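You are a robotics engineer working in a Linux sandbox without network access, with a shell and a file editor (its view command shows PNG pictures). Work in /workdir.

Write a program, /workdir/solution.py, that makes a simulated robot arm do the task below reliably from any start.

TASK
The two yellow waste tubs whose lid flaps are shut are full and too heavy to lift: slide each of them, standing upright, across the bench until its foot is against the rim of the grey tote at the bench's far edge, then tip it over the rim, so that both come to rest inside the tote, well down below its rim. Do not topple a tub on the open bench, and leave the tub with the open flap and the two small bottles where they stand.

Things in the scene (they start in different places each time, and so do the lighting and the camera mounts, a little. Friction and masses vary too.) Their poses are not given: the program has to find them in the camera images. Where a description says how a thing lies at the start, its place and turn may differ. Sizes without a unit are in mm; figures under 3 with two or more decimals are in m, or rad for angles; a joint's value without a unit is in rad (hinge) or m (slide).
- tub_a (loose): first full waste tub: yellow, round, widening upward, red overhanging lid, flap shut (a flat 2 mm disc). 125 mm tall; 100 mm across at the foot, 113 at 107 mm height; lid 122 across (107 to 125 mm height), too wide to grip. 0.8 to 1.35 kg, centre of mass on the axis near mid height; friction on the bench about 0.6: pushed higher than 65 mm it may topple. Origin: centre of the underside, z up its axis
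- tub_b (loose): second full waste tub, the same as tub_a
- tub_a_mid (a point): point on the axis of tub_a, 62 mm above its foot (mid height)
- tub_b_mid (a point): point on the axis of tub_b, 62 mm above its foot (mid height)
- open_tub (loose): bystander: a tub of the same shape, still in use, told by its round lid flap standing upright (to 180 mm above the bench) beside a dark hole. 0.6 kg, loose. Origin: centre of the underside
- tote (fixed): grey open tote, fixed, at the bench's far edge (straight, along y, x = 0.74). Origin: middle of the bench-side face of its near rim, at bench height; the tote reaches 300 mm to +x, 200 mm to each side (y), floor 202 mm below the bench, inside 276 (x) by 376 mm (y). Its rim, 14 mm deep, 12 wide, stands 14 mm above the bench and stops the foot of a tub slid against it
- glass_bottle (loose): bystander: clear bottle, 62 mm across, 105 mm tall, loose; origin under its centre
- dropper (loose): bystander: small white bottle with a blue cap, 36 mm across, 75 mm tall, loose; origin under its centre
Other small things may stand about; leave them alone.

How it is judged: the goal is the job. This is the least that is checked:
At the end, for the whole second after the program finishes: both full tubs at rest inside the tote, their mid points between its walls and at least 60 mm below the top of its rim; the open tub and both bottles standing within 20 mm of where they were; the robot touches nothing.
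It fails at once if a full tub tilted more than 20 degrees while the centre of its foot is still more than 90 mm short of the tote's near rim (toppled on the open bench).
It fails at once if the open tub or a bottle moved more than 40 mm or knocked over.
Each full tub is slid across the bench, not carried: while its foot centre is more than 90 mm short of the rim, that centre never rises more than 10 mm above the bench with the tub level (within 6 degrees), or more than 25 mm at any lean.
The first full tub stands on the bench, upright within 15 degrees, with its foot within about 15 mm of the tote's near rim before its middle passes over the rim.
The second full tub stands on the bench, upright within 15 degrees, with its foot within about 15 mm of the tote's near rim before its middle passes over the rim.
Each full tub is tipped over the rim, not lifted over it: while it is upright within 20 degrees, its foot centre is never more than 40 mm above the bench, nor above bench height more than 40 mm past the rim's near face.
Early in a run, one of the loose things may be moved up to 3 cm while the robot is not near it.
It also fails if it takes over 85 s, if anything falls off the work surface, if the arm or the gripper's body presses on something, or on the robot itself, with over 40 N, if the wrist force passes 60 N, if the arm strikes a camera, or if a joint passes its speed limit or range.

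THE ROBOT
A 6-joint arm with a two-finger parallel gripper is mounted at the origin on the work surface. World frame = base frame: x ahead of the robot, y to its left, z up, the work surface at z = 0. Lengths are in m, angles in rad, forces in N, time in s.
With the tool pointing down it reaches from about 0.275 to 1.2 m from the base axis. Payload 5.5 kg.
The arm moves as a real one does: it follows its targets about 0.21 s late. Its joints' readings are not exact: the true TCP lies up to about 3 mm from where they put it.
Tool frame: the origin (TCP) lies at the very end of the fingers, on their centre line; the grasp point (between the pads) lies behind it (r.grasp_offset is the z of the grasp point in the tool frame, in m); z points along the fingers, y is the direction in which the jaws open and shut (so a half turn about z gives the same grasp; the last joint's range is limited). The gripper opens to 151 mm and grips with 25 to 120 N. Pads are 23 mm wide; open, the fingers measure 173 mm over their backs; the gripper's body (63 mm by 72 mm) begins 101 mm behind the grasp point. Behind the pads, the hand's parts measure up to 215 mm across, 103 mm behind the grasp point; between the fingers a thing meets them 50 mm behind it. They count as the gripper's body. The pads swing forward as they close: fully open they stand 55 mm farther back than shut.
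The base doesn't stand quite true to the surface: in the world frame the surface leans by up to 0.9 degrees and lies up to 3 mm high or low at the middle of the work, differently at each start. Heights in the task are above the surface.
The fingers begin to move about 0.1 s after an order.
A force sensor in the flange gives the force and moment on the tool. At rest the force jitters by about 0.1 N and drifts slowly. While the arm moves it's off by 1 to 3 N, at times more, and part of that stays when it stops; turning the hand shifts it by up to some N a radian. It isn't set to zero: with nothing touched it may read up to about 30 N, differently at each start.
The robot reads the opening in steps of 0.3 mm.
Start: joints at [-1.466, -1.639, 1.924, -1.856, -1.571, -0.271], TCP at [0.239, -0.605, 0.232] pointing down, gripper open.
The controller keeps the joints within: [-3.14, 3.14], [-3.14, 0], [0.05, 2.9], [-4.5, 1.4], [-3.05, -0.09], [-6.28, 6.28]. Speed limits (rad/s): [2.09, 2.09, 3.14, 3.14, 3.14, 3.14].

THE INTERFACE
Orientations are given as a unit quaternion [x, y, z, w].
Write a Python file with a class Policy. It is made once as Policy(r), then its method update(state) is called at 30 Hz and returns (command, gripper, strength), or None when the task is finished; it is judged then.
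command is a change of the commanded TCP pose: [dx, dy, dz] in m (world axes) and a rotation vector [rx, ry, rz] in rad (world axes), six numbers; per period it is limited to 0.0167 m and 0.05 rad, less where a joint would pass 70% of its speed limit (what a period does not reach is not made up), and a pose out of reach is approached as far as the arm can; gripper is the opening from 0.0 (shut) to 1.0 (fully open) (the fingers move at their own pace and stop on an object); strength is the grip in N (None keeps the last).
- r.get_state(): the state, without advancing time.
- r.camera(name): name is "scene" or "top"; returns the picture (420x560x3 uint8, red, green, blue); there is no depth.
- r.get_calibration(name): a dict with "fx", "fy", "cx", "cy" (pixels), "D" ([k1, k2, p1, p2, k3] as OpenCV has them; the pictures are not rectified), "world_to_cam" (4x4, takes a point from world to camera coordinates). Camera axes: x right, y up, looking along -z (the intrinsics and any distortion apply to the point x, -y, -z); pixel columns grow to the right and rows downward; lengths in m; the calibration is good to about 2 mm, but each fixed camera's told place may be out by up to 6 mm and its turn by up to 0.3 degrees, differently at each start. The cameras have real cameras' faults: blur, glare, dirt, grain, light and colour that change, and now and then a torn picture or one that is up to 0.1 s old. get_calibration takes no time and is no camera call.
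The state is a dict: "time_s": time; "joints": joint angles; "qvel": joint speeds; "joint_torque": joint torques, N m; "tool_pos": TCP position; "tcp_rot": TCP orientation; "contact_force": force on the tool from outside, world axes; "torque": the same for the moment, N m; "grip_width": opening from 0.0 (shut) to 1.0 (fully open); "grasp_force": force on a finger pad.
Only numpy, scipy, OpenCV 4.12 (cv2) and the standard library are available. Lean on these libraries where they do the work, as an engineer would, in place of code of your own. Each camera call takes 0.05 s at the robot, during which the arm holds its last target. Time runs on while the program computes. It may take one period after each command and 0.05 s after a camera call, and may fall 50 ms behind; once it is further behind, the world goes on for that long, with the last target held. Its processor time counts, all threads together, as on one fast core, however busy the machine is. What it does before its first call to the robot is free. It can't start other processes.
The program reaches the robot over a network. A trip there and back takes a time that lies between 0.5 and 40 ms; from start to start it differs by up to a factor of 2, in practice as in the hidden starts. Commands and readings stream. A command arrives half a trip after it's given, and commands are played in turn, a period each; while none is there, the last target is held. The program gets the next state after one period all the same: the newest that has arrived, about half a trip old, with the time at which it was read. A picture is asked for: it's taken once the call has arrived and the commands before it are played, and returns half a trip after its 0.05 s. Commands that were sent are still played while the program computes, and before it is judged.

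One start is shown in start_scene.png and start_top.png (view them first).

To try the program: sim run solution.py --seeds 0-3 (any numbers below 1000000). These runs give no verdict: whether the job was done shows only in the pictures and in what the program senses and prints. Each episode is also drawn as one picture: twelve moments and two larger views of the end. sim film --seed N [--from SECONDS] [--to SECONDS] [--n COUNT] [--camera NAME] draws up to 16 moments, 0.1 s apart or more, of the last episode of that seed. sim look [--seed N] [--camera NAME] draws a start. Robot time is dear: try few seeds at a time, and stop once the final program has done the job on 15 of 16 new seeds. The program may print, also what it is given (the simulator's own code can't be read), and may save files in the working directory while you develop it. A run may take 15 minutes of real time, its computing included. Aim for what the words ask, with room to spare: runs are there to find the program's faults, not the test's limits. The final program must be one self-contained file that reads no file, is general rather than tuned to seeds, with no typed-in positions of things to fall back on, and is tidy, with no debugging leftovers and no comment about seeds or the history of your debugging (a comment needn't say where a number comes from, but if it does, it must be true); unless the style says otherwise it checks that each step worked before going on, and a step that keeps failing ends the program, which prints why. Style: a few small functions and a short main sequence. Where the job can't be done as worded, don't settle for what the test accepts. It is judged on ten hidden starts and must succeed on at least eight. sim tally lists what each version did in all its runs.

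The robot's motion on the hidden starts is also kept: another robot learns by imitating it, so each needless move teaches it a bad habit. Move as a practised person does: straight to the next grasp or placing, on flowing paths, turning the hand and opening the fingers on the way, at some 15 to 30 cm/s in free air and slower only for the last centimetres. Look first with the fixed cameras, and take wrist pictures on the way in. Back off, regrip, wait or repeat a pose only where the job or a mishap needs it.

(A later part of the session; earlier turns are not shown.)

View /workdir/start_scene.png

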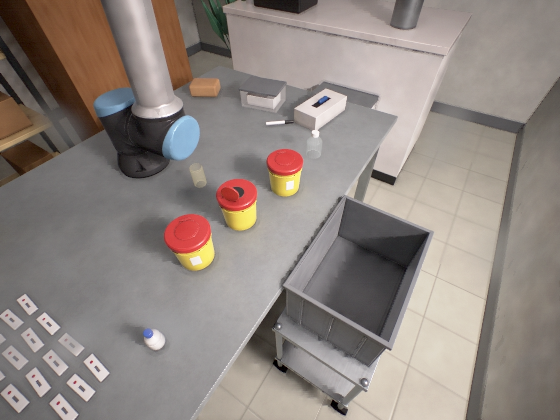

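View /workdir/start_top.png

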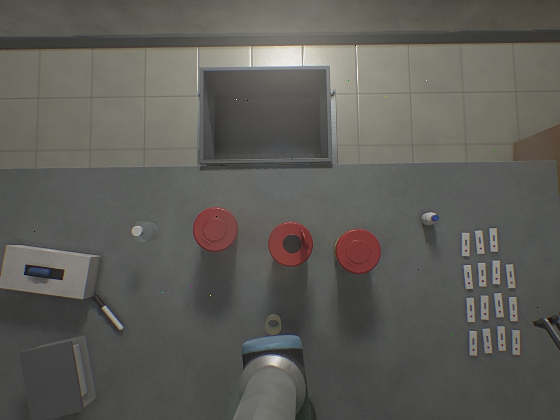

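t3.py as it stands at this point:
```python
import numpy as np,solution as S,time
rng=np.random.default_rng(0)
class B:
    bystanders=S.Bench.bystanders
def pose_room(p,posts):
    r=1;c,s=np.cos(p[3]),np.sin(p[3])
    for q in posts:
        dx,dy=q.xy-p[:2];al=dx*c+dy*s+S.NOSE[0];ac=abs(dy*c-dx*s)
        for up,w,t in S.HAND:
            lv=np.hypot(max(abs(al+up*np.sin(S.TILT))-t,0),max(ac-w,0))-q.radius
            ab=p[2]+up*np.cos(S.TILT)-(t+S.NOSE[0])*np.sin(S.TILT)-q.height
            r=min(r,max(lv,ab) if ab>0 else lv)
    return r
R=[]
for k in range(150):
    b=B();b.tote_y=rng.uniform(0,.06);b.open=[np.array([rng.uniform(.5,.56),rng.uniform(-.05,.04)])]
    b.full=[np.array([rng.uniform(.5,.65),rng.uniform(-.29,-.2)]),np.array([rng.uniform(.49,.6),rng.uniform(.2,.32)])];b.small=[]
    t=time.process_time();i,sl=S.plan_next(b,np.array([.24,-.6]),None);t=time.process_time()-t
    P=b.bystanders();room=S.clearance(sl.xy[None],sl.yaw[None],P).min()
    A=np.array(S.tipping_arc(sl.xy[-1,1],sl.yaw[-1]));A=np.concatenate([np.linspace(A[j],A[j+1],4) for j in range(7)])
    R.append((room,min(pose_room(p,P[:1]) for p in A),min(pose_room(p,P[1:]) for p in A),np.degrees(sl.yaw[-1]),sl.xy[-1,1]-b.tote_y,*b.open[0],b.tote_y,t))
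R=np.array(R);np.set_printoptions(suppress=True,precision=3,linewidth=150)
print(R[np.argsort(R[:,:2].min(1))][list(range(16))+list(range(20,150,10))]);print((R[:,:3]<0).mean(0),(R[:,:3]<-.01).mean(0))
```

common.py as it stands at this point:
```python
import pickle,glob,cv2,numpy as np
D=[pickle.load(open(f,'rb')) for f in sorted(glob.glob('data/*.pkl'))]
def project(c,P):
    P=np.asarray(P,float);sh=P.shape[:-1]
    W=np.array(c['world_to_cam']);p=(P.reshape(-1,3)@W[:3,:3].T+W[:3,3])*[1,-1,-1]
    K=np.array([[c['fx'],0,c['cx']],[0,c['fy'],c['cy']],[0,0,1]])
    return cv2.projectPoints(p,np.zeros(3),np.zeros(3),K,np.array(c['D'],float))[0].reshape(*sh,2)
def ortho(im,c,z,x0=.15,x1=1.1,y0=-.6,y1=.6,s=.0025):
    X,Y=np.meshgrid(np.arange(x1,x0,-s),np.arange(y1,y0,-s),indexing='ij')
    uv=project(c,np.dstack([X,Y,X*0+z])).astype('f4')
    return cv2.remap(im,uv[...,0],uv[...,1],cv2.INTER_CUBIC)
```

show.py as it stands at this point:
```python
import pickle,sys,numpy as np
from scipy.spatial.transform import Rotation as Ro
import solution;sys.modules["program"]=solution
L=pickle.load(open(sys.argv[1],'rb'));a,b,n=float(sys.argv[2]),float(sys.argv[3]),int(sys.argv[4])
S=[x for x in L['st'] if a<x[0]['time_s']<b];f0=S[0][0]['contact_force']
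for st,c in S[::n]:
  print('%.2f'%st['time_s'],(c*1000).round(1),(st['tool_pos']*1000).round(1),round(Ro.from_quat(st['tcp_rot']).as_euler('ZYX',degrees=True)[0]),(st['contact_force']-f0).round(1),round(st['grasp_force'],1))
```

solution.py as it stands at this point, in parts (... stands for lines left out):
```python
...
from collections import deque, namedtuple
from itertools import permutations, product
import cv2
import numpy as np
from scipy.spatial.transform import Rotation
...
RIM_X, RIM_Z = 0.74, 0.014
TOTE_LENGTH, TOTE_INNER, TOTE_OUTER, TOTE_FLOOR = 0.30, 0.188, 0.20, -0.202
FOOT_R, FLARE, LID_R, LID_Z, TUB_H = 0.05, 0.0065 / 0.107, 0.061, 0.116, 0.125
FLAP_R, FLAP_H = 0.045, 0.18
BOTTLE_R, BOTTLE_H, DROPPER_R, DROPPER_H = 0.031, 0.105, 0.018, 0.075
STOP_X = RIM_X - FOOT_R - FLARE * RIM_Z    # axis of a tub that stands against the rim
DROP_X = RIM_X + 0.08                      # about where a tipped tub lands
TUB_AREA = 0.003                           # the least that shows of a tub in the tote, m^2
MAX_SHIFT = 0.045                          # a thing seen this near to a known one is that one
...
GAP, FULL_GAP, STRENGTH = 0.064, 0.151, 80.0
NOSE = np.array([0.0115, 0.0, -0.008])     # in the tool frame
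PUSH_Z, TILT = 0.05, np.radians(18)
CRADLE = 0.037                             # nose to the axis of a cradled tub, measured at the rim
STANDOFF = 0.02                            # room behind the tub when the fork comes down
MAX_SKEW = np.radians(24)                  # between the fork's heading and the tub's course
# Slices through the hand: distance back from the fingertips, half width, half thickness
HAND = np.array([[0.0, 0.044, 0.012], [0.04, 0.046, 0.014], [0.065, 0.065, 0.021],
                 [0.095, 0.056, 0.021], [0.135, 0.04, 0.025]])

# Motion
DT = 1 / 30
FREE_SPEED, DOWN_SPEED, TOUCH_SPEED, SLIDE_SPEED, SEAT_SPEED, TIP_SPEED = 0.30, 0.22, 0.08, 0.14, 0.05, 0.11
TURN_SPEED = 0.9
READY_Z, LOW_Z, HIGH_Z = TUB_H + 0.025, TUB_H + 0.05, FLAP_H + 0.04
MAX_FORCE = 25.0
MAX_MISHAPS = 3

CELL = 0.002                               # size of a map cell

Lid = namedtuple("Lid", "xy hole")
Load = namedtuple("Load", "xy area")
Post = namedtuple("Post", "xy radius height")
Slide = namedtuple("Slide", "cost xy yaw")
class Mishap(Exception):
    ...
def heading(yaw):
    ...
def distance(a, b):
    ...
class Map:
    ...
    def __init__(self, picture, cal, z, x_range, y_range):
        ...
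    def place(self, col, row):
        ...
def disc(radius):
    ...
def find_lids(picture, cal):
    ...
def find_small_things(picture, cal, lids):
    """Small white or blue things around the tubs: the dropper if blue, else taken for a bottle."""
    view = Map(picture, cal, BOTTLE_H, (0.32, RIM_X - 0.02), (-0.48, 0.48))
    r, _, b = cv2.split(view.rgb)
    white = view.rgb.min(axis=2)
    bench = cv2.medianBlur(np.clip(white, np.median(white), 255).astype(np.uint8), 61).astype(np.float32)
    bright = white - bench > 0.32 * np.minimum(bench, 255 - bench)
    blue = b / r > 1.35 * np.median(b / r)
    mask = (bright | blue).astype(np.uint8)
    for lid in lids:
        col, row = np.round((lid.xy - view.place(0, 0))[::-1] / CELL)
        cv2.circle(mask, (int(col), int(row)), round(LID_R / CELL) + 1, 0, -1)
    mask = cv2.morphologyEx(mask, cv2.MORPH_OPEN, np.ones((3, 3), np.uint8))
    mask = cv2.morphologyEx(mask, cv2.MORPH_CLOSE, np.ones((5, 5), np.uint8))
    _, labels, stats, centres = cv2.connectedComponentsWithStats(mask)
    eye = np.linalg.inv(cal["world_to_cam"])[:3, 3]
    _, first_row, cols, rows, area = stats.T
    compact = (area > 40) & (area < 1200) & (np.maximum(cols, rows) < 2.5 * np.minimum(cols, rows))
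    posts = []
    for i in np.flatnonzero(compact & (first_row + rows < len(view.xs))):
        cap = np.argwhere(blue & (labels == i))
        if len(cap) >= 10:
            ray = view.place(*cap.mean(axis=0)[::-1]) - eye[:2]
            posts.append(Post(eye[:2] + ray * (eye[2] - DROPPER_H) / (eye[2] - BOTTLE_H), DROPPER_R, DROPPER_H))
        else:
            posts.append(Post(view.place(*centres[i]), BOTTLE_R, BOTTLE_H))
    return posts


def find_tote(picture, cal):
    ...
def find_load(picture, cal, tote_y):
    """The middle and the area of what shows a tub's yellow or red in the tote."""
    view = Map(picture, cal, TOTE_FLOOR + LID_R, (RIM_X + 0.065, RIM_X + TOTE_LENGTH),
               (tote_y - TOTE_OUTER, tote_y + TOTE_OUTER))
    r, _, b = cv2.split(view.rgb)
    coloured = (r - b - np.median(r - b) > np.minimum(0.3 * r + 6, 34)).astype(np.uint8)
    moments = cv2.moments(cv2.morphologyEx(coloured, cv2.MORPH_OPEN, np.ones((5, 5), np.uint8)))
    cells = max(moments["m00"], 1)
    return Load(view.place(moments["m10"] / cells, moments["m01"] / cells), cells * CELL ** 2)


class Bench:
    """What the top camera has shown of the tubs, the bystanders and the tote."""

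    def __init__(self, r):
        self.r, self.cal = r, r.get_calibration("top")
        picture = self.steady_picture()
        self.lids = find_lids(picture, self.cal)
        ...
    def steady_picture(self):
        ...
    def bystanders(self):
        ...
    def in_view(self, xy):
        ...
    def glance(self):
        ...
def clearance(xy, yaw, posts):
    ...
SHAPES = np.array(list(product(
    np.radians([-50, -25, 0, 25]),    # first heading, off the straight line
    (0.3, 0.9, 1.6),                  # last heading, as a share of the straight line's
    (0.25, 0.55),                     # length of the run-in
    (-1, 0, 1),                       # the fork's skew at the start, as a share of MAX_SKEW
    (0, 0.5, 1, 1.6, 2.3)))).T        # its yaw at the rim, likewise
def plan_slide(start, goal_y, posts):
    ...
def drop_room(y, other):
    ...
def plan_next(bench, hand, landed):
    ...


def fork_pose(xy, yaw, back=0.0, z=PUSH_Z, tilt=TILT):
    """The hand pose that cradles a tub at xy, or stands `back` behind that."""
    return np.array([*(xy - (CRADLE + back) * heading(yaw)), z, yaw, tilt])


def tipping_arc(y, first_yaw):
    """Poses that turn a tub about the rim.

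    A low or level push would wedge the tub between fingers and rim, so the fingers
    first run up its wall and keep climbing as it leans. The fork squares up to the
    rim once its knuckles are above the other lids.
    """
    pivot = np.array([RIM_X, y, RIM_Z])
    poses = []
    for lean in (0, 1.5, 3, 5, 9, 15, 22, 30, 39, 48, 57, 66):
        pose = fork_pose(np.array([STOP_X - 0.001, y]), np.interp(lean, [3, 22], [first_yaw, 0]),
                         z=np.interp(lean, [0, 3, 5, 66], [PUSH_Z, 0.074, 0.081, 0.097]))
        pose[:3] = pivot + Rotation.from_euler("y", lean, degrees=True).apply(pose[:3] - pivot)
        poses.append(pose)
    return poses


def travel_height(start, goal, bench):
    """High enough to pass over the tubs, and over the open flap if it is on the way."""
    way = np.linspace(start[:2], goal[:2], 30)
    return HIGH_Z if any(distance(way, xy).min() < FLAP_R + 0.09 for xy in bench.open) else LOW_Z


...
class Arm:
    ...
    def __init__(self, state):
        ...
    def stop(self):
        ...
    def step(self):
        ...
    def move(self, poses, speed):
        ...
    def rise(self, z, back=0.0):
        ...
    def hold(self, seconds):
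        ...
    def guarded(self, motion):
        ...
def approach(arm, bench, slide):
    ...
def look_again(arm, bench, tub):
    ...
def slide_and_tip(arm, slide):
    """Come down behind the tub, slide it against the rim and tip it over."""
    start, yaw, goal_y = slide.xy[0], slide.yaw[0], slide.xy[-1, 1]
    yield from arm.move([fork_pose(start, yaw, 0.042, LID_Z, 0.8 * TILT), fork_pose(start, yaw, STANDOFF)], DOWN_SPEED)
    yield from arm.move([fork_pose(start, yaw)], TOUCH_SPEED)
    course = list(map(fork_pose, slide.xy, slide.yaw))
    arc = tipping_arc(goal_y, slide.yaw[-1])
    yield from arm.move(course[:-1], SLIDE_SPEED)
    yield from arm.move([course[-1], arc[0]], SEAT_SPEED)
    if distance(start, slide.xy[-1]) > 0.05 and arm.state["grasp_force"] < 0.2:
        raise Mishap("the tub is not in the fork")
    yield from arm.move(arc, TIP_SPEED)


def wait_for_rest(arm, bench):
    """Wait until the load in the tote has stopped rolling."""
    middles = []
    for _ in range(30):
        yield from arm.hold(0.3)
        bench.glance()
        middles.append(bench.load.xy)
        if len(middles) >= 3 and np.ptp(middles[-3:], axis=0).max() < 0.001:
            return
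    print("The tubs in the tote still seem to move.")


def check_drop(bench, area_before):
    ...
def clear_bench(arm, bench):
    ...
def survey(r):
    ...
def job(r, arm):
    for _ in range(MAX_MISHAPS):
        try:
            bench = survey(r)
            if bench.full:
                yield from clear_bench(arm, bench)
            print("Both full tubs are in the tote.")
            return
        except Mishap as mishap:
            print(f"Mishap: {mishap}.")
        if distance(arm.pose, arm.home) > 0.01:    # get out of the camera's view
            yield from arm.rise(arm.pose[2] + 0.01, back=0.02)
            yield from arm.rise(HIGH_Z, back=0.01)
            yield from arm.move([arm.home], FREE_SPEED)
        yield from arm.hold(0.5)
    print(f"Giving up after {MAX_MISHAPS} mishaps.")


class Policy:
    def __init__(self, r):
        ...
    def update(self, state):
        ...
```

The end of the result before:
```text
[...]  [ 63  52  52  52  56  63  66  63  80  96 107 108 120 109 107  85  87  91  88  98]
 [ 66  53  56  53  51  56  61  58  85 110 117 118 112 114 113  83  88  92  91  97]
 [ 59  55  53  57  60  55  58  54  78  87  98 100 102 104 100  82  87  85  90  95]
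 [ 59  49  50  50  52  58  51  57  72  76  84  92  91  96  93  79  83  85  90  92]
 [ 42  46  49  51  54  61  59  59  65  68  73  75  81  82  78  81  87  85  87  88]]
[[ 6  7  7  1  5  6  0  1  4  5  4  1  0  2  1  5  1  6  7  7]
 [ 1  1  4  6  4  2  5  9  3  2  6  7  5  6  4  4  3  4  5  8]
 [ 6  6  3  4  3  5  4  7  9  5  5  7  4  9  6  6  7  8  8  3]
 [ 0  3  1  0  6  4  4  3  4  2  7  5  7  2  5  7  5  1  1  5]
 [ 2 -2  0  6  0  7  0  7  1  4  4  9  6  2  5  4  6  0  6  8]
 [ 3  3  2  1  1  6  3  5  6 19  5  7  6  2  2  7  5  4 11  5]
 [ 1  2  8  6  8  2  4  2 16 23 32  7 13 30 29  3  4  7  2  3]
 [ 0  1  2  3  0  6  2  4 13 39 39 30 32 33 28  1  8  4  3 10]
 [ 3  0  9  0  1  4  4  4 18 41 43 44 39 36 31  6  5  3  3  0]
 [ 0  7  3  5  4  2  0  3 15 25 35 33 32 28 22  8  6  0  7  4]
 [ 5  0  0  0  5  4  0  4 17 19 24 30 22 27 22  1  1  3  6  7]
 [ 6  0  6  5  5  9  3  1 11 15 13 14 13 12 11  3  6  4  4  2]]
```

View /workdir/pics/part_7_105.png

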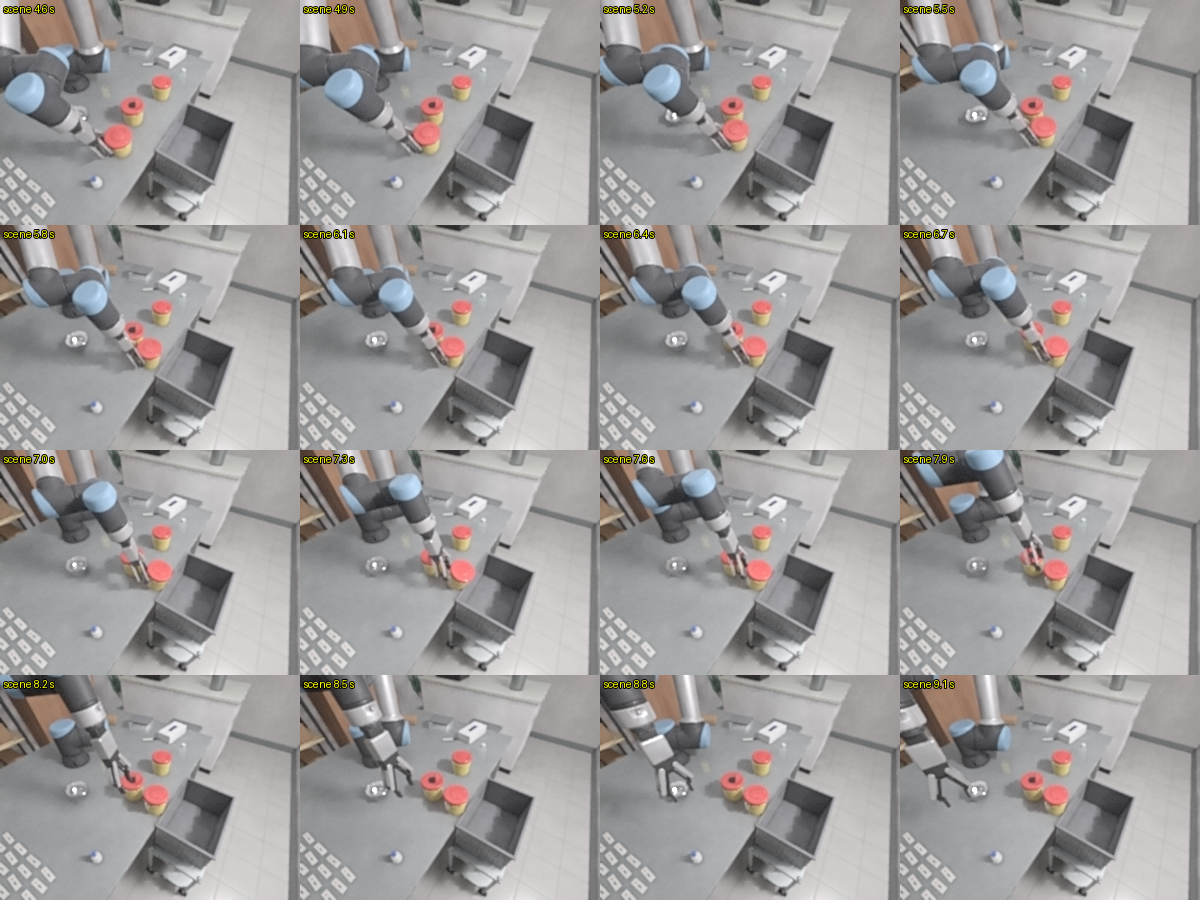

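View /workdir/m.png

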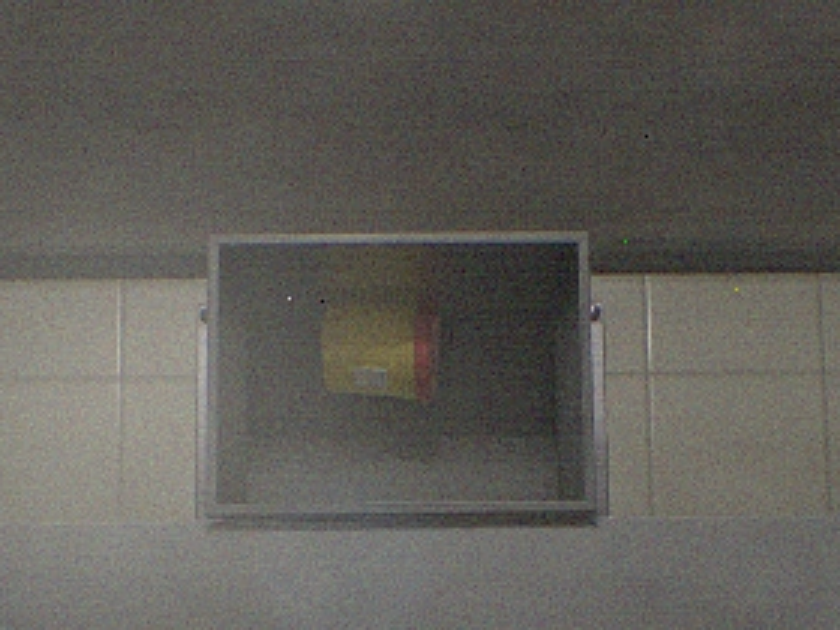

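```bash
cd /workdir; python3 - <<'E'
s=open('solution.py').read()
def rep(a,b):
    global s
    assert s.count(a)==1,a
    s=s.replace(a,b)
def between(a,b,new):
    global s
    i=s.index(a);j=s.index(b,i);s=s[:i]+new+s[j:]
between("def tipping_arc","def travel_height",'''def tipping_path(y, yaw):
    """Poses that seat a tub against the rim and turn it over.

    The fork runs up the wall and, with its knuckles above the other lids, squares up to
    the rim just clear of the tub, which would otherwise roll sideways. It keeps climbing
    as the tub leans, because a level push wedges the tub between fingers and rim.
    """
    seat, pivot = np.array([STOP_X, y]), np.array([RIM_X, y, RIM_Z])
    poses = [fork_pose(seat, yaw), fork_pose(seat, yaw, z=0.06),
             fork_pose(seat, yaw, 0.005, z=0.079), fork_pose(seat, 0.0, 0.005, z=0.084)]
    for lean in np.linspace(3, 66, 10):
        pose = fork_pose(seat, 0.0, 0.003, z=np.interp(lean, [3, 17, 66], [0.086, 0.095, 0.104]))
        pose[:3] = pivot + Rotation.from_euler("y", lean, degrees=True).apply(pose[:3] - pivot)
        poses.append(pose)
    return poses


''')
rep("arc = tipping_arc(goal_y, slide.yaw[-1])","tip = tipping_path(goal_y, slide.yaw[-1])")
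rep("arc[0]]","tip[0]]");rep("move(arc,","move(tip,")
rep("""    r, _, b = cv2.split(view.rgb)
    coloured = (r - b - np.median(r - b) > np.minimum(0.3 * r + 6, 34)).astype(np.uint8)
""","""    warmth = cv2.GaussianBlur(view.rgb[..., 0] - view.rgb[..., 2], (0, 0), 1.5)
    coloured = (warmth > np.median(warmth) + 16).astype(np.uint8)
""")
open('solution.py','w').write(s)
E
sed -i 's/tipping_arc/tipping_path/' t3.py; python3 t3.py;python3 - <<'E'
import pickle,sys,glob,numpy as np,solution as S
from common import D
sys.modules['program']=S
for f in sorted(glob.glob('/workdir/logs/*')):
    L=pickle.load(open(f,'rb'));A=[S.find_load(im,L['cal'],L['tote']) for t,im in L['pics']]
    print([round(a.area,4) for a in A],(np.ptp([a.xy for a in A[-3:]],axis=0).max()*1e3).round(1))
print(max(S.find_load(d['top'][0][0],d['top'][1],S.find_tote(d['top'][0][0],d['top'][1])).area for d in D))
E
```

```text
[[ 0.015 -0.008 -0.018 55.2   -0.125  0.559 -0.034  0.029  0.117]
 [ 0.012 -0.008 -0.017 55.2   -0.125  0.557 -0.009  0.06   0.08 ]
 [ 0.016 -0.006 -0.016 55.2   -0.125  0.556 -0.048  0.016  0.071]
 [ 0.011 -0.005 -0.013 55.2   -0.125  0.554 -0.035  0.038  0.103]
 [ 0.009 -0.003 -0.011 55.2   -0.125  0.551 -0.043  0.034  0.08 ]
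 [ 0.015 -0.003 -0.012 55.2   -0.125  0.552 -0.022  0.047  0.087]
 [ 0.018 -0.002 -0.012 48.    -0.125  0.557 -0.032  0.02   0.111]
 [ 0.011  0.    -0.01  38.4   -0.125  0.556 -0.015  0.034  0.105]
 [ 0.011  0.    -0.007 55.2   -0.125  0.547 -0.028  0.05   0.077]
 [ 0.02   0.001 -0.009 46.941 -0.125  0.556 -0.01   0.038  0.093]
 [ 0.021  0.001 -0.009 55.2   -0.125  0.549 -0.034  0.028  0.074]
 [ 0.018  0.001 -0.008 55.2   -0.125  0.548 -0.021  0.047  0.118]
 [ 0.016  0.002 -0.008 47.979 -0.125  0.549 -0.007  0.053  0.072]
 [ 0.02   0.003 -0.006 55.2   -0.125  0.547 -0.006  0.06   0.084]
 [ 0.018  0.003 -0.007 48.    -0.125  0.548 -0.048  0.01   0.079]
 [ 0.015  0.003 -0.005 55.2   -0.125  0.545 -0.035  0.04   0.07 ]
 [ 0.016  0.007 -0.002 46.67  -0.11   0.543 -0.021  0.029  0.105]
 [ 0.021  0.007  0.003 41.706 -0.11   0.539 -0.026  0.014  0.114]
 [ 0.023  0.007  0.007 48.    -0.11   0.533 -0.024  0.029  0.102]
 [ 0.019  0.008  0.016 38.4   -0.11   0.523 -0.028  0.022  0.074]
 [ 0.026  0.009  0.009 38.4   -0.11   0.536  0.021  0.053  0.071]
 [ 0.025  0.009  0.007 33.204 -0.11   0.552  0.03   0.044  0.072]
 [ 0.025  0.009  0.016 24.    -0.11   0.549  0.038  0.042  0.082]
 [ 0.028  0.01   0.02  24.    -0.11   0.546  0.019  0.02   0.101]
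 [ 0.029  0.011  0.023 24.    -0.09   0.541  0.022  0.004  0.077]
 [ 0.029  0.015  0.028 24.    -0.11   0.529  0.002  0.011  0.078]
 [ 0.03   0.018  0.03  24.    -0.11   0.524  0.021  0.031  0.086]
 [ 0.031  0.023  0.031 24.    -0.09   0.515  0.02   0.015  0.075]
 [ 0.027  0.028  0.038 12.    -0.09   0.512  0.034  0.024  0.105]]
[0.    0.047 0.16 ] [0.    0.    0.047]
[0.0, 0.0, 0.0, 0.0, 0.0003, 0.0003, 0.0003, 0.0, 0.0003, 0.0003, 0.0003, 0.0003] 0.1
[0.0, 0.0, 0.0, 0.0, 0.0165, 0.0164, 0.0164, 0.0164, 0.0165, 0.0327, 0.031, 0.0311, 0.031, 0.031, 0.0309, 0.031] 0.4
[0.0, 0.0, 0.0, 0.0, 0.0, 0.0016, 0.0016, 0.0016, 0.0016, 0.0013, 0.0014, 0.0014, 0.0] 360.3
[0.0, 0.0, 0.0, 0.0, 0.0007, 0.0007, 0.0007, 0.0001, 0.0006, 0.0006, 0.0006, 0.0006] 0.7
[0.0, 0.0, 0.0, 0.0, 0.0, 0.0139, 0.0287, 0.0277, 0.0278, 0.0277] 0.3
[0.0, 0.0, 0.0, 0.0, 0.0172, 0.0308, 0.031, 0.0308, 0.0309] 0.3
[0.0, 0.0, 0.0, 0.0, 0.0099, 0.0228, 0.0256, 0.0246, 0.0246, 0.0246] 0.0
[0.0, 0.0, 0.0, 0.0, 0.0158, 0.0159, 0.0294, 0.0279, 0.0288, 0.0288, 0.0288] 0.3
[0.0, 0.0, 0.0, 0.0, 0.0, 0.0115, 0.0241, 0.0246, 0.0245, 0.0245, 0.0245] 0.1
[0.0, 0.0, 0.0, 0.0, 0.0, 0.0138, 0.0259, 0.0245, 0.0244, 0.0244] 0.5
[0.0, 0.0, 0.0, 0.0, 0.0, 0.0158, 0.0275, 0.0274, 0.0274, 0.0273] 0.6
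[0.0, 0.0, 0.0, 0.0, 0.0184, 0.0183, 0.0295, 0.032, 0.0318, 0.0318] 0.6
[0.0, 0.0, 0.0, 0.0, 0.0163, 0.0291, 0.0293, 0.0293, 0.0293] 0.5
[0.0, 0.0, 0.0, 0.0, 0.0, 0.0168, 0.0261, 0.0291, 0.0291, 0.0291, 0.0291] 0.3
[0.0, 0.0, 0.0, 0.0, 0.0, 0.0186, 0.0272, 0.0318, 0.03, 0.03, 0.03] 0.3
[0.0, 0.0, 0.0, 0.0, 0.0134, 0.0251, 0.0288, 0.028, 0.0283, 0.0282, 0.0279, 0.0283, 0.028, 0.0281, 0.028, 0.0285, 0.0279] 0.7
[0.0, 0.0, 0.0, 0.0, 0.0, 0.001, 0.001, 0.001, 0.001, 0.0124, 0.0267, 0.024, 0.0245, 0.0246, 0.0246] 0.1
[0.0, 0.0, 0.0, 0.0, 0.0, 0.0, 0.0, 0.0, 0.0004, 0.0004, 0.0004, 0.0004, 0.0138, 0.014, 0.0288, 0.0312, 0.0329, 0.0328, 0.0328] 0.6
[0.0, 0.0, 0.0, 0.0, 0.0, 0.0105, 0.0103, 0.0102, 0.0102, 0.0102, 0.0092, 0.0103] 2.2
4e-06
```

```bash
cd /workdir; python3 - <<'E'
s=open('solution.py').read()
i=s.index("    coloured = (warmth");j=s.index("class Bench")
s=s[:i]+'''    warmth -= np.median(warmth) + 16
    coloured = cv2.morphologyEx((warmth > 0).astype(np.uint8), cv2.MORPH_OPEN, np.ones((5, 5), np.uint8))
    moments = cv2.moments(coloured * np.minimum(warmth, 30))
    middle = np.array([moments["m10"], moments["m01"]]) / max(moments["m00"], 1)
    return Load(view.place(*middle), np.count_nonzero(coloured) * CELL ** 2)


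'''+s[j:]
s=s.replace("max() < 0.001:","max() < 0.0015:")
open('solution.py','w').write(s)
E
cat solution.py tail.py > dev.py; for s in 105 1 115; do sim run dev.py --seeds $s | grep -v drawn|cut -c1-150; done; sim film --seed 105 --from 5.5 --to 9.4 --n 16; python3 show.py $(ls logs/*|tail -3|head -1) 5.8 8.9 3
```

View /workdir/pics/part_8_105.png

```text
seed 105: ran (32.45 s, 0.12 s of it while the program computed)
  peaks (forces smoothed over 0.04 s; joint_speed as a share of its limit): {'wrist_N': 39.0, 'joint_speed': 0.36}
  printed:
    0.0 plan [ 0.586 -0.226] off -0.125 room 0.008 yaw 59..55 landed None tote 0.06 open [array([ 0.542, -0.03 ])]
    3.0 moved [[0.0, 0.0], [-0.004, -0.018], [0.0, 0.0]] []
    3.0 glance [[0.542, -0.03], [0.576, 0.232], [0.582, -0.244]] load Load(xy=array([ 0.805, -0.14 ]), area=np.float64(0.0))
    3.0 glance [[0.542, -0.03], [0.576, 0.232], [0.582, -0.244]] load Load(xy=array([ 0.805, -0.14 ]), area=np.float64(0.0))
    3.0 plan [ 0.582 -0.244] off -0.125 room 0.008 yaw 61..55 landed None tote 0.06 open [array([ 0.542, -0.03 ])]
    Mishap: the hand met something that does not give.
    10.7 plan [ 0.7   -0.038] off -0.090 room 0.002 yaw 100..55 landed None tote 0.06 open [array([ 0.532, -0.02 ])]
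    14.5 glance [[0.532, -0.02], [0.576, 0.232], [0.7, -0.038]] load Load(xy=array([ 0.81276495, -0.04765399]), area=np.float64(0.0017679999999999998)
    Mishap: the hand met something that does not give.
    21.0 plan [0.7 0. ] off -0.065 room 0.006 yaw -93..-55 landed None tote 0.06 open [array([ 0.53 , -0.018])]
    24.2 glance [] load Load(xy=array([ 0.81244168, -0.0015915 ]), area=np.float64(0.001676))
    24.4 glance [] load Load(xy=array([0.81250669, 0.00712879]), area=np.float64(0.002372))
    24.6 glance [[0.7, 0.0]] load Load(xy=array([0.81246547, 0.01367296]), area=np.float64(0.0025239999999999998))
    Mishap: the hand met something that does not give.
    Giving up after 3 mishaps.
    bystander shift mm [123, 0, 96, 0] pad max 17.9
    /workdir/logs/1799222566172236094.pkl
1 run
seed 1: ran (18.42 s, 0.08 s of it while the program computed)
  peaks (forces smoothed over 0.04 s; joint_speed as a share of its limit): {'wrist_N': 5.71, 'joint_speed': 0.35}
  printed:
    0.0 plan [ 0.508 -0.212] off -0.110 room 0.020 yaw 42..44 landed None tote 0.058 open [array([0.528, 0.002])]
    2.7 glance [[0.528, 0.002], [0.508, -0.212], [0.568, 0.304]] load Load(xy=array([ 0.805, -0.142]), area=np.float64(0.0))
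    8.3 plan [0.568 0.304] off 0.090 room 0.021 yaw -5..-24 landed (0.82, np.float64(-0.05199999999999978)) tote 0.058 open [array([0.528, 0.002])]
    10.3 glance [[0.528, 0.002], [0.568, 0.304]] load Load(xy=array([ 0.86606262, -0.06078049]), area=np.float64(0.013628))
    Both full tubs are in the tote.
    bystander shift mm [60, 1, 0] pad max 3.8
    /workdir/logs/1799222591734874433.pkl
1 run
seed 115: ran (19.08 s, 0.05 s of it while the program computed)
  peaks (forces smoothed over 0.04 s; joint_speed as a share of its limit): {'wrist_N': 4.34, 'joint_speed': 0.38}
  printed:
    0.0 plan [ 0.542 -0.024] off -0.090 room 0.050 yaw -22..0 landed None tote 0.008 open [array([ 0.544, -0.284])]
    2.7 moved [[-0.006, -0.016], [0.0, 0.0], [0.0, 0.0]] []
    2.7 glance [[0.544, -0.284], [0.534, 0.2], [0.536, -0.04]] load Load(xy=array([ 0.805, -0.192]), area=np.float64(0.0))
    2.7 glance [[0.544, -0.284], [0.534, 0.2], [0.534, -0.04]] load Load(xy=array([ 0.805, -0.192]), area=np.float64(0.0))
    2.7 plan [ 0.536 -0.04 ] off -0.090 room 0.050 yaw -16..0 landed None tote 0.008 open [array([ 0.544, -0.284])]
    7.0 plan [0.534 0.2  ] off 0.090 room 0.050 yaw -34..0 landed (0.82, np.float64(-0.08199999999999982)) tote 0.008 open [array([ 0.544, -0.284])]
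    9.0 glance [[0.544, -0.284], [0.534, 0.2]] load Load(xy=array([0.91329045, 0.12308936]), area=np.float64(0.012496))
    Both full tubs are in the tote.
    bystander shift mm [0, 316, 0, 0] pad max 3.3
    /workdir/logs/1799222619412421977.pkl
1 run
picture: /workdir/pics/part_8_105.png
5.81 [ 651.3 -114.8   38.8] [ 646.7 -128.9   38.9] 56 [0. 0. 0.] 1.6
5.91 [ 652.8 -110.    38.8] [ 649.1 -122.1   38.9] 56 [ 0.3 -0.2  0.1] 1.7
6.01 [ 654.8 -105.8   38.8] [ 650.9 -116.4   38.9] 56 [-0.2 -0.8 -0.3] 1.7
6.11 [ 657.8 -103.3   39. ] [ 652.7 -111.4   38.9] 56 [-0.2 -0.2  0.4] 1.7
6.21 [ 660.8 -102.4   41.9] [ 654.9 -107.5   39. ] 55 [-0.8  0.3 -0.9] 1.7
6.31 [ 662.3 -103.1   48.4] [ 657.2 -104.7   39.8] 55 [-0.9  1.1 -4.5] 1.3
6.41 [ 661.6 -104.2   57.7] [ 659.4 -103.5   43. ] 55 [-0.6  2.2 -3.6] 1.1
6.51 [ 659.9 -104.1   64.6] [ 660.6 -103.6   49.1] 55 [-1.1  1.6 -3.8] 1.1
6.61 [ 657.8 -102.2   68.1] [ 660.5 -104.    56.2] 54 [-0.8  1.1 -3.3] 1.1
6.71 [655.6 -98.6  68.8] [ 659.4 -103.5   62.1] 52 [-0.2  1.  -2.7] 1.0
6.81 [653.4 -94.8  69.3] [ 657.7 -101.6   65.7] 49 [-0.2  1.6 -2.1] 0.8
6.91 [651.3 -91.   69.8] [655.7 -98.7  67.6] 44 [-0.1  2.5 -2.2] 0.7
7.01 [649.2 -87.1  70.2] [653.7 -95.3  68.7] 40 [ 1.4  2.3 -0.3] 0.8
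7.11 [647.1 -83.2  70.7] [651.5 -91.6  69.3] 35 [-2.2  2.5 -2. ] 1.5
7.21 [645.2 -79.3  71.2] [649.1 -87.6  69.5] 30 [-4.8  3.9 -1.1] 2.7
7.31 [643.3 -75.3  71.6] [646.9 -83.6  69.9] 24 [-8.1  5.1  1.9] 4.8
7.41 [641.5 -71.4  72.1] [644.6 -79.5  70.1] 19 [-14.    6.5   5.5] 7.4
7.51 [640.9 -67.9  73.6] [642.2 -75.3  70.2] 14 [-21.4   9.3   8.6] 10.6
7.61 [638.5 -74.6  71.7] [640.2 -71.5  70.6] 9 [-32.8  11.3  17.2] 16.3
7.71 [631.5 -76.2  80.9] [638.5 -71.2  70.8] 7 [-13.7  11.    2.2] 7.3
7.81 [623.8 -77.9 100.1] [636.1 -73.4  74.6] 9 [ 0.7  8.3 -2.4] 0.0
7.91 [618.3 -79.1 127.7] [631.  -75.8  85. ] 11 [ 3.3  8.9 -2.7] 0.0
8.01 [616.  -79.6 157.6] [625.2 -77.7 103.1] 12 [ 2.2  8.  -2.2] 0.0
8.11 [612.2 -82.5 184.6] [621.1 -79.1 127.3] 12 [ 0.6  7.1 -2.5] 0.0
8.21 [603.4 -93.  202.2] [617.6 -81.  153.9] 12 [ 1.1  7.6 -1. ] 0.0
8.31 [ 589.5 -111.4  210.1] [612.1 -86.2 177.6] 12 [-0.8  9.5 -0.4] 0.0
8.41 [ 572.1 -135.3  211.3] [602.8 -97.2 194.5] 10 [1.1 9.7 0.5] 0.0
8.51 [ 554.7 -159.2  212.3] [ 589.6 -114.3  204. ] 7 [ 1.3  9.3 -0.8] 0.0
8.61 [ 537.3 -183.2  213.3] [ 574.  -135.2  208.7] 4 [ 1.1  9.2 -0.3] 0.0
8.71 [ 520.  -207.1  214.4] [ 557.4 -157.8  211.2] 1 [-0.1  9.4 -0. ] 0.0
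8.81 [ 502.7 -231.   215.4] [ 540.4 -181.2  212.8] -3 [1.7 9.8 1.1] 0.0
```

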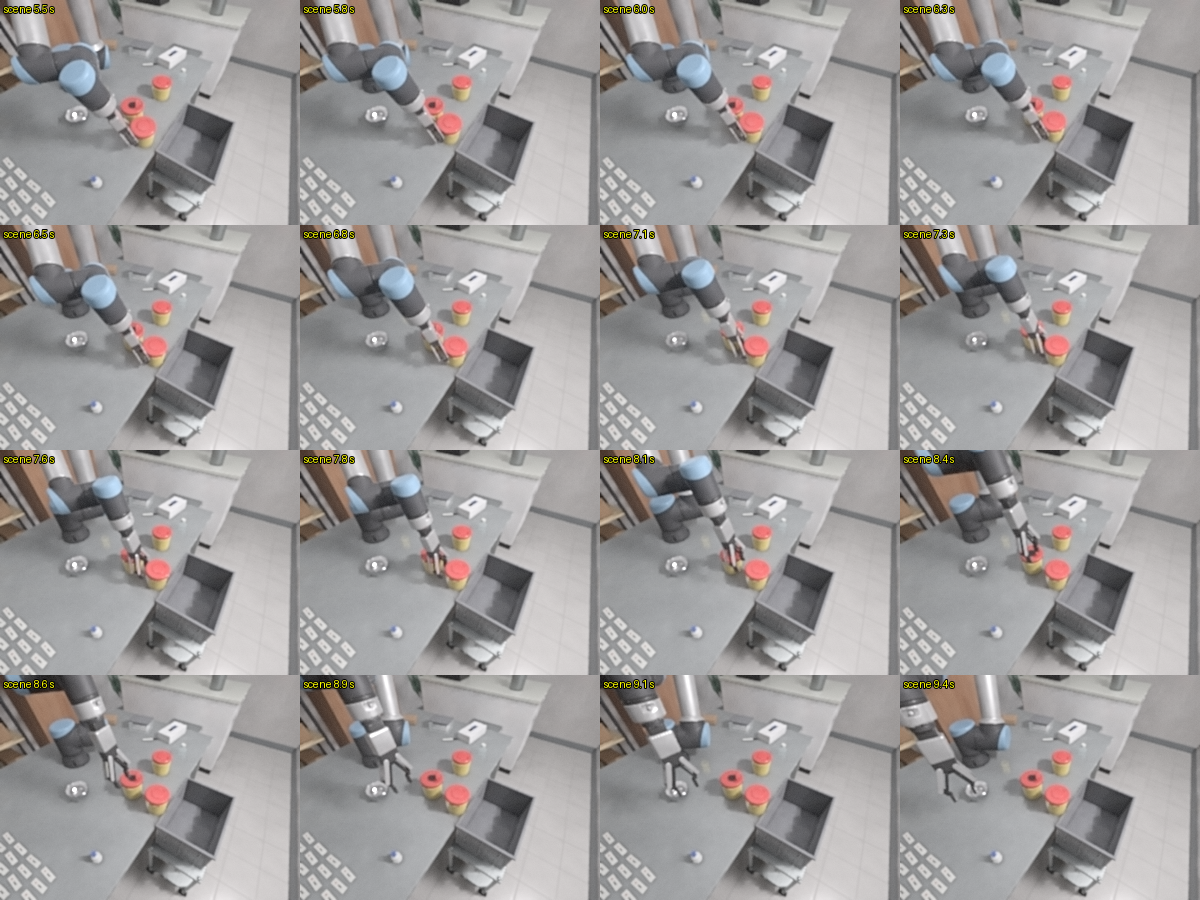

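```bash
cd /workdir; python3 - <<'E'
s=open('solution.py').read()
def rep(a,b):
    global s
    assert s.count(a)==1,a
    s=s.replace(a,b)
rep("""    poses = [fork_pose(seat, yaw), fork_pose(seat, yaw, z=0.06),
             fork_pose(seat, yaw, 0.005, z=0.079), fork_pose(seat, 0.0, 0.005, z=0.084)]
""","""    clear = np.interp(abs(yaw), [0.0, 0.3], [0.003, 0.009])
    poses = [fork_pose(seat, yaw, 0.001), fork_pose(seat, yaw, clear - 0.002, z=0.06)]
    poses += [fork_pose(seat, yaw * (1 - share), clear, z=0.079 + 0.005 * share) for share in np.linspace(0, 1, 6)]
""")
rep("""            yield from arm.rise(arm.pose[2] + 0.01, back=0.02)
            yield from arm.rise(HIGH_Z, back=0.01)
""","""            yield from arm.rise(max(arm.pose[2], LID_Z), back=0.015)
            yield from arm.rise(HIGH_Z)
""")
rep("TURN_SPEED = 0.9","TURN_SPEED = 1.1");rep("MAX_FORCE = 25.0","MAX_FORCE = 22.0")
open('solution.py','w').write(s)
E
cat solution.py tail.py > dev.py; for s in 105 ; do sim run dev.py --seeds $s | grep -v drawn|cut -c1-150; done;  python3 show.py $(ls logs/*|tail -1) 5.7 8.9 3
```

```text
seed 105: ran (30.52 s, 0.17 s of it while the program computed)
  peaks (forces smoothed over 0.04 s; joint_speed as a share of its limit): {'wrist_N': 43.21, 'joint_speed': 0.43}
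  printed:
    0.0 plan [ 0.586 -0.226] off -0.125 room 0.008 yaw 59..55 landed None tote 0.06 open [array([ 0.542, -0.03 ])]
    2.5 moved [[0.0, 0.0], [-0.004, -0.018], [0.0, 0.0]] []
    2.5 glance [[0.542, -0.03], [0.576, 0.232], [0.582, -0.244]] load Load(xy=array([ 0.805, -0.14 ]), area=np.float64(0.0))
    2.5 glance [[0.542, -0.03], [0.576, 0.232], [0.582, -0.244]] load Load(xy=array([ 0.805, -0.14 ]), area=np.float64(0.0))
    2.5 plan [ 0.582 -0.244] off -0.125 room 0.008 yaw 61..55 landed None tote 0.06 open [array([ 0.542, -0.03 ])]
    Mishap: the hand met something that does not give.
    10.4 plan [ 0.698 -0.05 ] off -0.090 room 0.009 yaw 84..55 landed None tote 0.06 open [array([ 0.532, -0.008])]
    13.4 glance [[0.532, -0.008], [0.698, -0.048], [0.576, 0.232]] load Load(xy=array([ 0.8117746 , -0.06132882]), area=np.float64(0.001464))
    Mishap: the hand met something that does not give.
    19.6 plan [ 0.7  -0.01] off -0.065 room 0.004 yaw 96..55 landed None tote 0.061 open [array([0.526, 0.   ])]
    22.7 glance [[0.526, 0.0], [0.576, 0.232], [0.7, -0.01]] load Load(xy=array([ 0.81283603, -0.01358949]), area=np.float64(0.0017679999999999998))
    Mishap: the hand met something that does not give.
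    Giving up after 3 mishaps.
    bystander shift mm [34, 0] pad max 20.1
    /workdir/logs/1799222691732995979.pkl
1 run
5.71 [ 659.8 -104.8   42.9] [ 655.3 -107.1   39. ] 55 [0. 0. 0.] 1.6
5.81 [ 659.9 -106.9   50.1] [ 657.  -105.4   40.2] 55 [-0.7  0.9 -2.3] 1.2
5.91 [ 658.2 -108.4   59.2] [ 658.3 -105.7   44. ] 55 [-0.4  1.4 -2.1] 1.0
6.01 [ 655.7 -107.4   65.6] [ 658.4 -106.9   50.5] 55 [-0.6  0.6 -2. ] 1.0
6.11 [ 652.2 -104.6   68.6] [ 657.5 -107.5   57.6] 54 [ 0.4  0.4 -0.8] 0.9
6.21 [ 648.1 -100.3   69.2] [ 655.2 -106.5   63.1] 51 [-0.1  0.4 -1.2] 0.8
6.31 [644.5 -95.5  69.7] [ 652.2 -104.1   66.4] 46 [-0.4  0.6 -0.4] 0.6
6.41 [641.4 -90.5  70.3] [ 648.7 -100.4   68.1] 41 [ 3.1 -3.9  2.6] 0.7
6.51 [638.9 -85.1  70.9] [645.4 -96.1  69.3] 35 [-0.5  1.   0.9] 0.6
6.61 [637.  -79.4  71.4] [642.4 -91.   70. ] 29 [0.2 2.7 2.1] 0.1
6.71 [635.7 -73.6  72. ] [639.8 -85.7  70.6] 23 [0.1 3.7 2.2] 0.2
6.81 [636.7 -68.8  73.6] [637.7 -80.1  71. ] 16 [-0.9  5.8  0.9] 0.4
6.91 [640.7 -65.9  77.4] [636.7 -74.6  71.7] 11 [-1.   7.1 -0.4] 0.6
7.01 [647.2 -65.   84. ] [637.7 -70.1  73.6] 6 [-0.9  9.5 -1.2] 1.0
7.11 [654.5 -65.   92.1] [640.9 -67.   77.3] 3 [-9.3 10.4  1.6] 4.6
7.21 [662.  -65.  100.1] [646.2 -65.4  83.2] 1 [-16.2  13.3   8.8] 8.5
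7.31 [642.7 -65.4  88.8] [652.3 -65.   90. ] 1 [-6.5 11.9  9. ] 5.5
7.41 [637.7 -65.5 103.9] [649.7 -65.3  90.5] 1 [-0.7  9.2 -1.6] 1.2
7.51 [632.7 -65.7 129. ] [643.5 -65.1  94.5] 1 [-1.4 10.2 -3.3] 1.5
7.61 [631.2 -65.7 158.5] [638.2 -65.3 108. ] 1 [-1.   9.  -3.5] 1.3
7.71 [629.3 -68.3 185.4] [635.  -65.7 130. ] 1 [ 1.   8.2 -0.6] 0.0
7.81 [621.5 -78.8 202.6] [633.  -67.1 155.6] 1 [0.8 9.3 0.5] 0.0
7.91 [607.8 -97.2 210.2] [628.8 -72.1 178.6] 0 [ 3.  10.7  1.8] 0.0
8.01 [ 590.2 -121.   211.2] [620.3 -83.  195.1] -1 [ 3.2 10.1  2.3] 0.0
8.11 [ 572.5 -144.9  212.2] [ 607.4 -100.   204.2] -3 [2.3 9.  0.8] 0.0
8.21 [ 554.9 -168.7  213.2] [ 591.9 -120.9  208.7] -6 [2.3 8.9 0.9] 0.0
8.31 [ 537.3 -192.5  214.2] [ 575.1 -143.5  211.2] -9 [ 0.  10.7  0.6] 0.0
8.41 [ 519.8 -216.3  215.2] [ 557.9 -166.8  212.7] -12 [ 2.3 10.5  1.3] 0.0
8.51 [ 502.3 -240.   216.3] [ 540.5 -190.4  214. ] -15 [ 3.  10.3  0.3] 0.0
8.61 [ 484.8 -263.8  217.3] [ 523.1 -214.1  215.1] -18 [ 3.  10.4  1.4] 0.0
8.71 [ 467.4 -287.6  218.3] [ 505.6 -237.8  216.1] -21 [ 1.9 10.5  1.9] 0.0
8.81 [ 449.9 -311.4  219.3] [ 488.2 -261.5  217.1] -24 [ 3.9 10.8  3. ] 0.0
```

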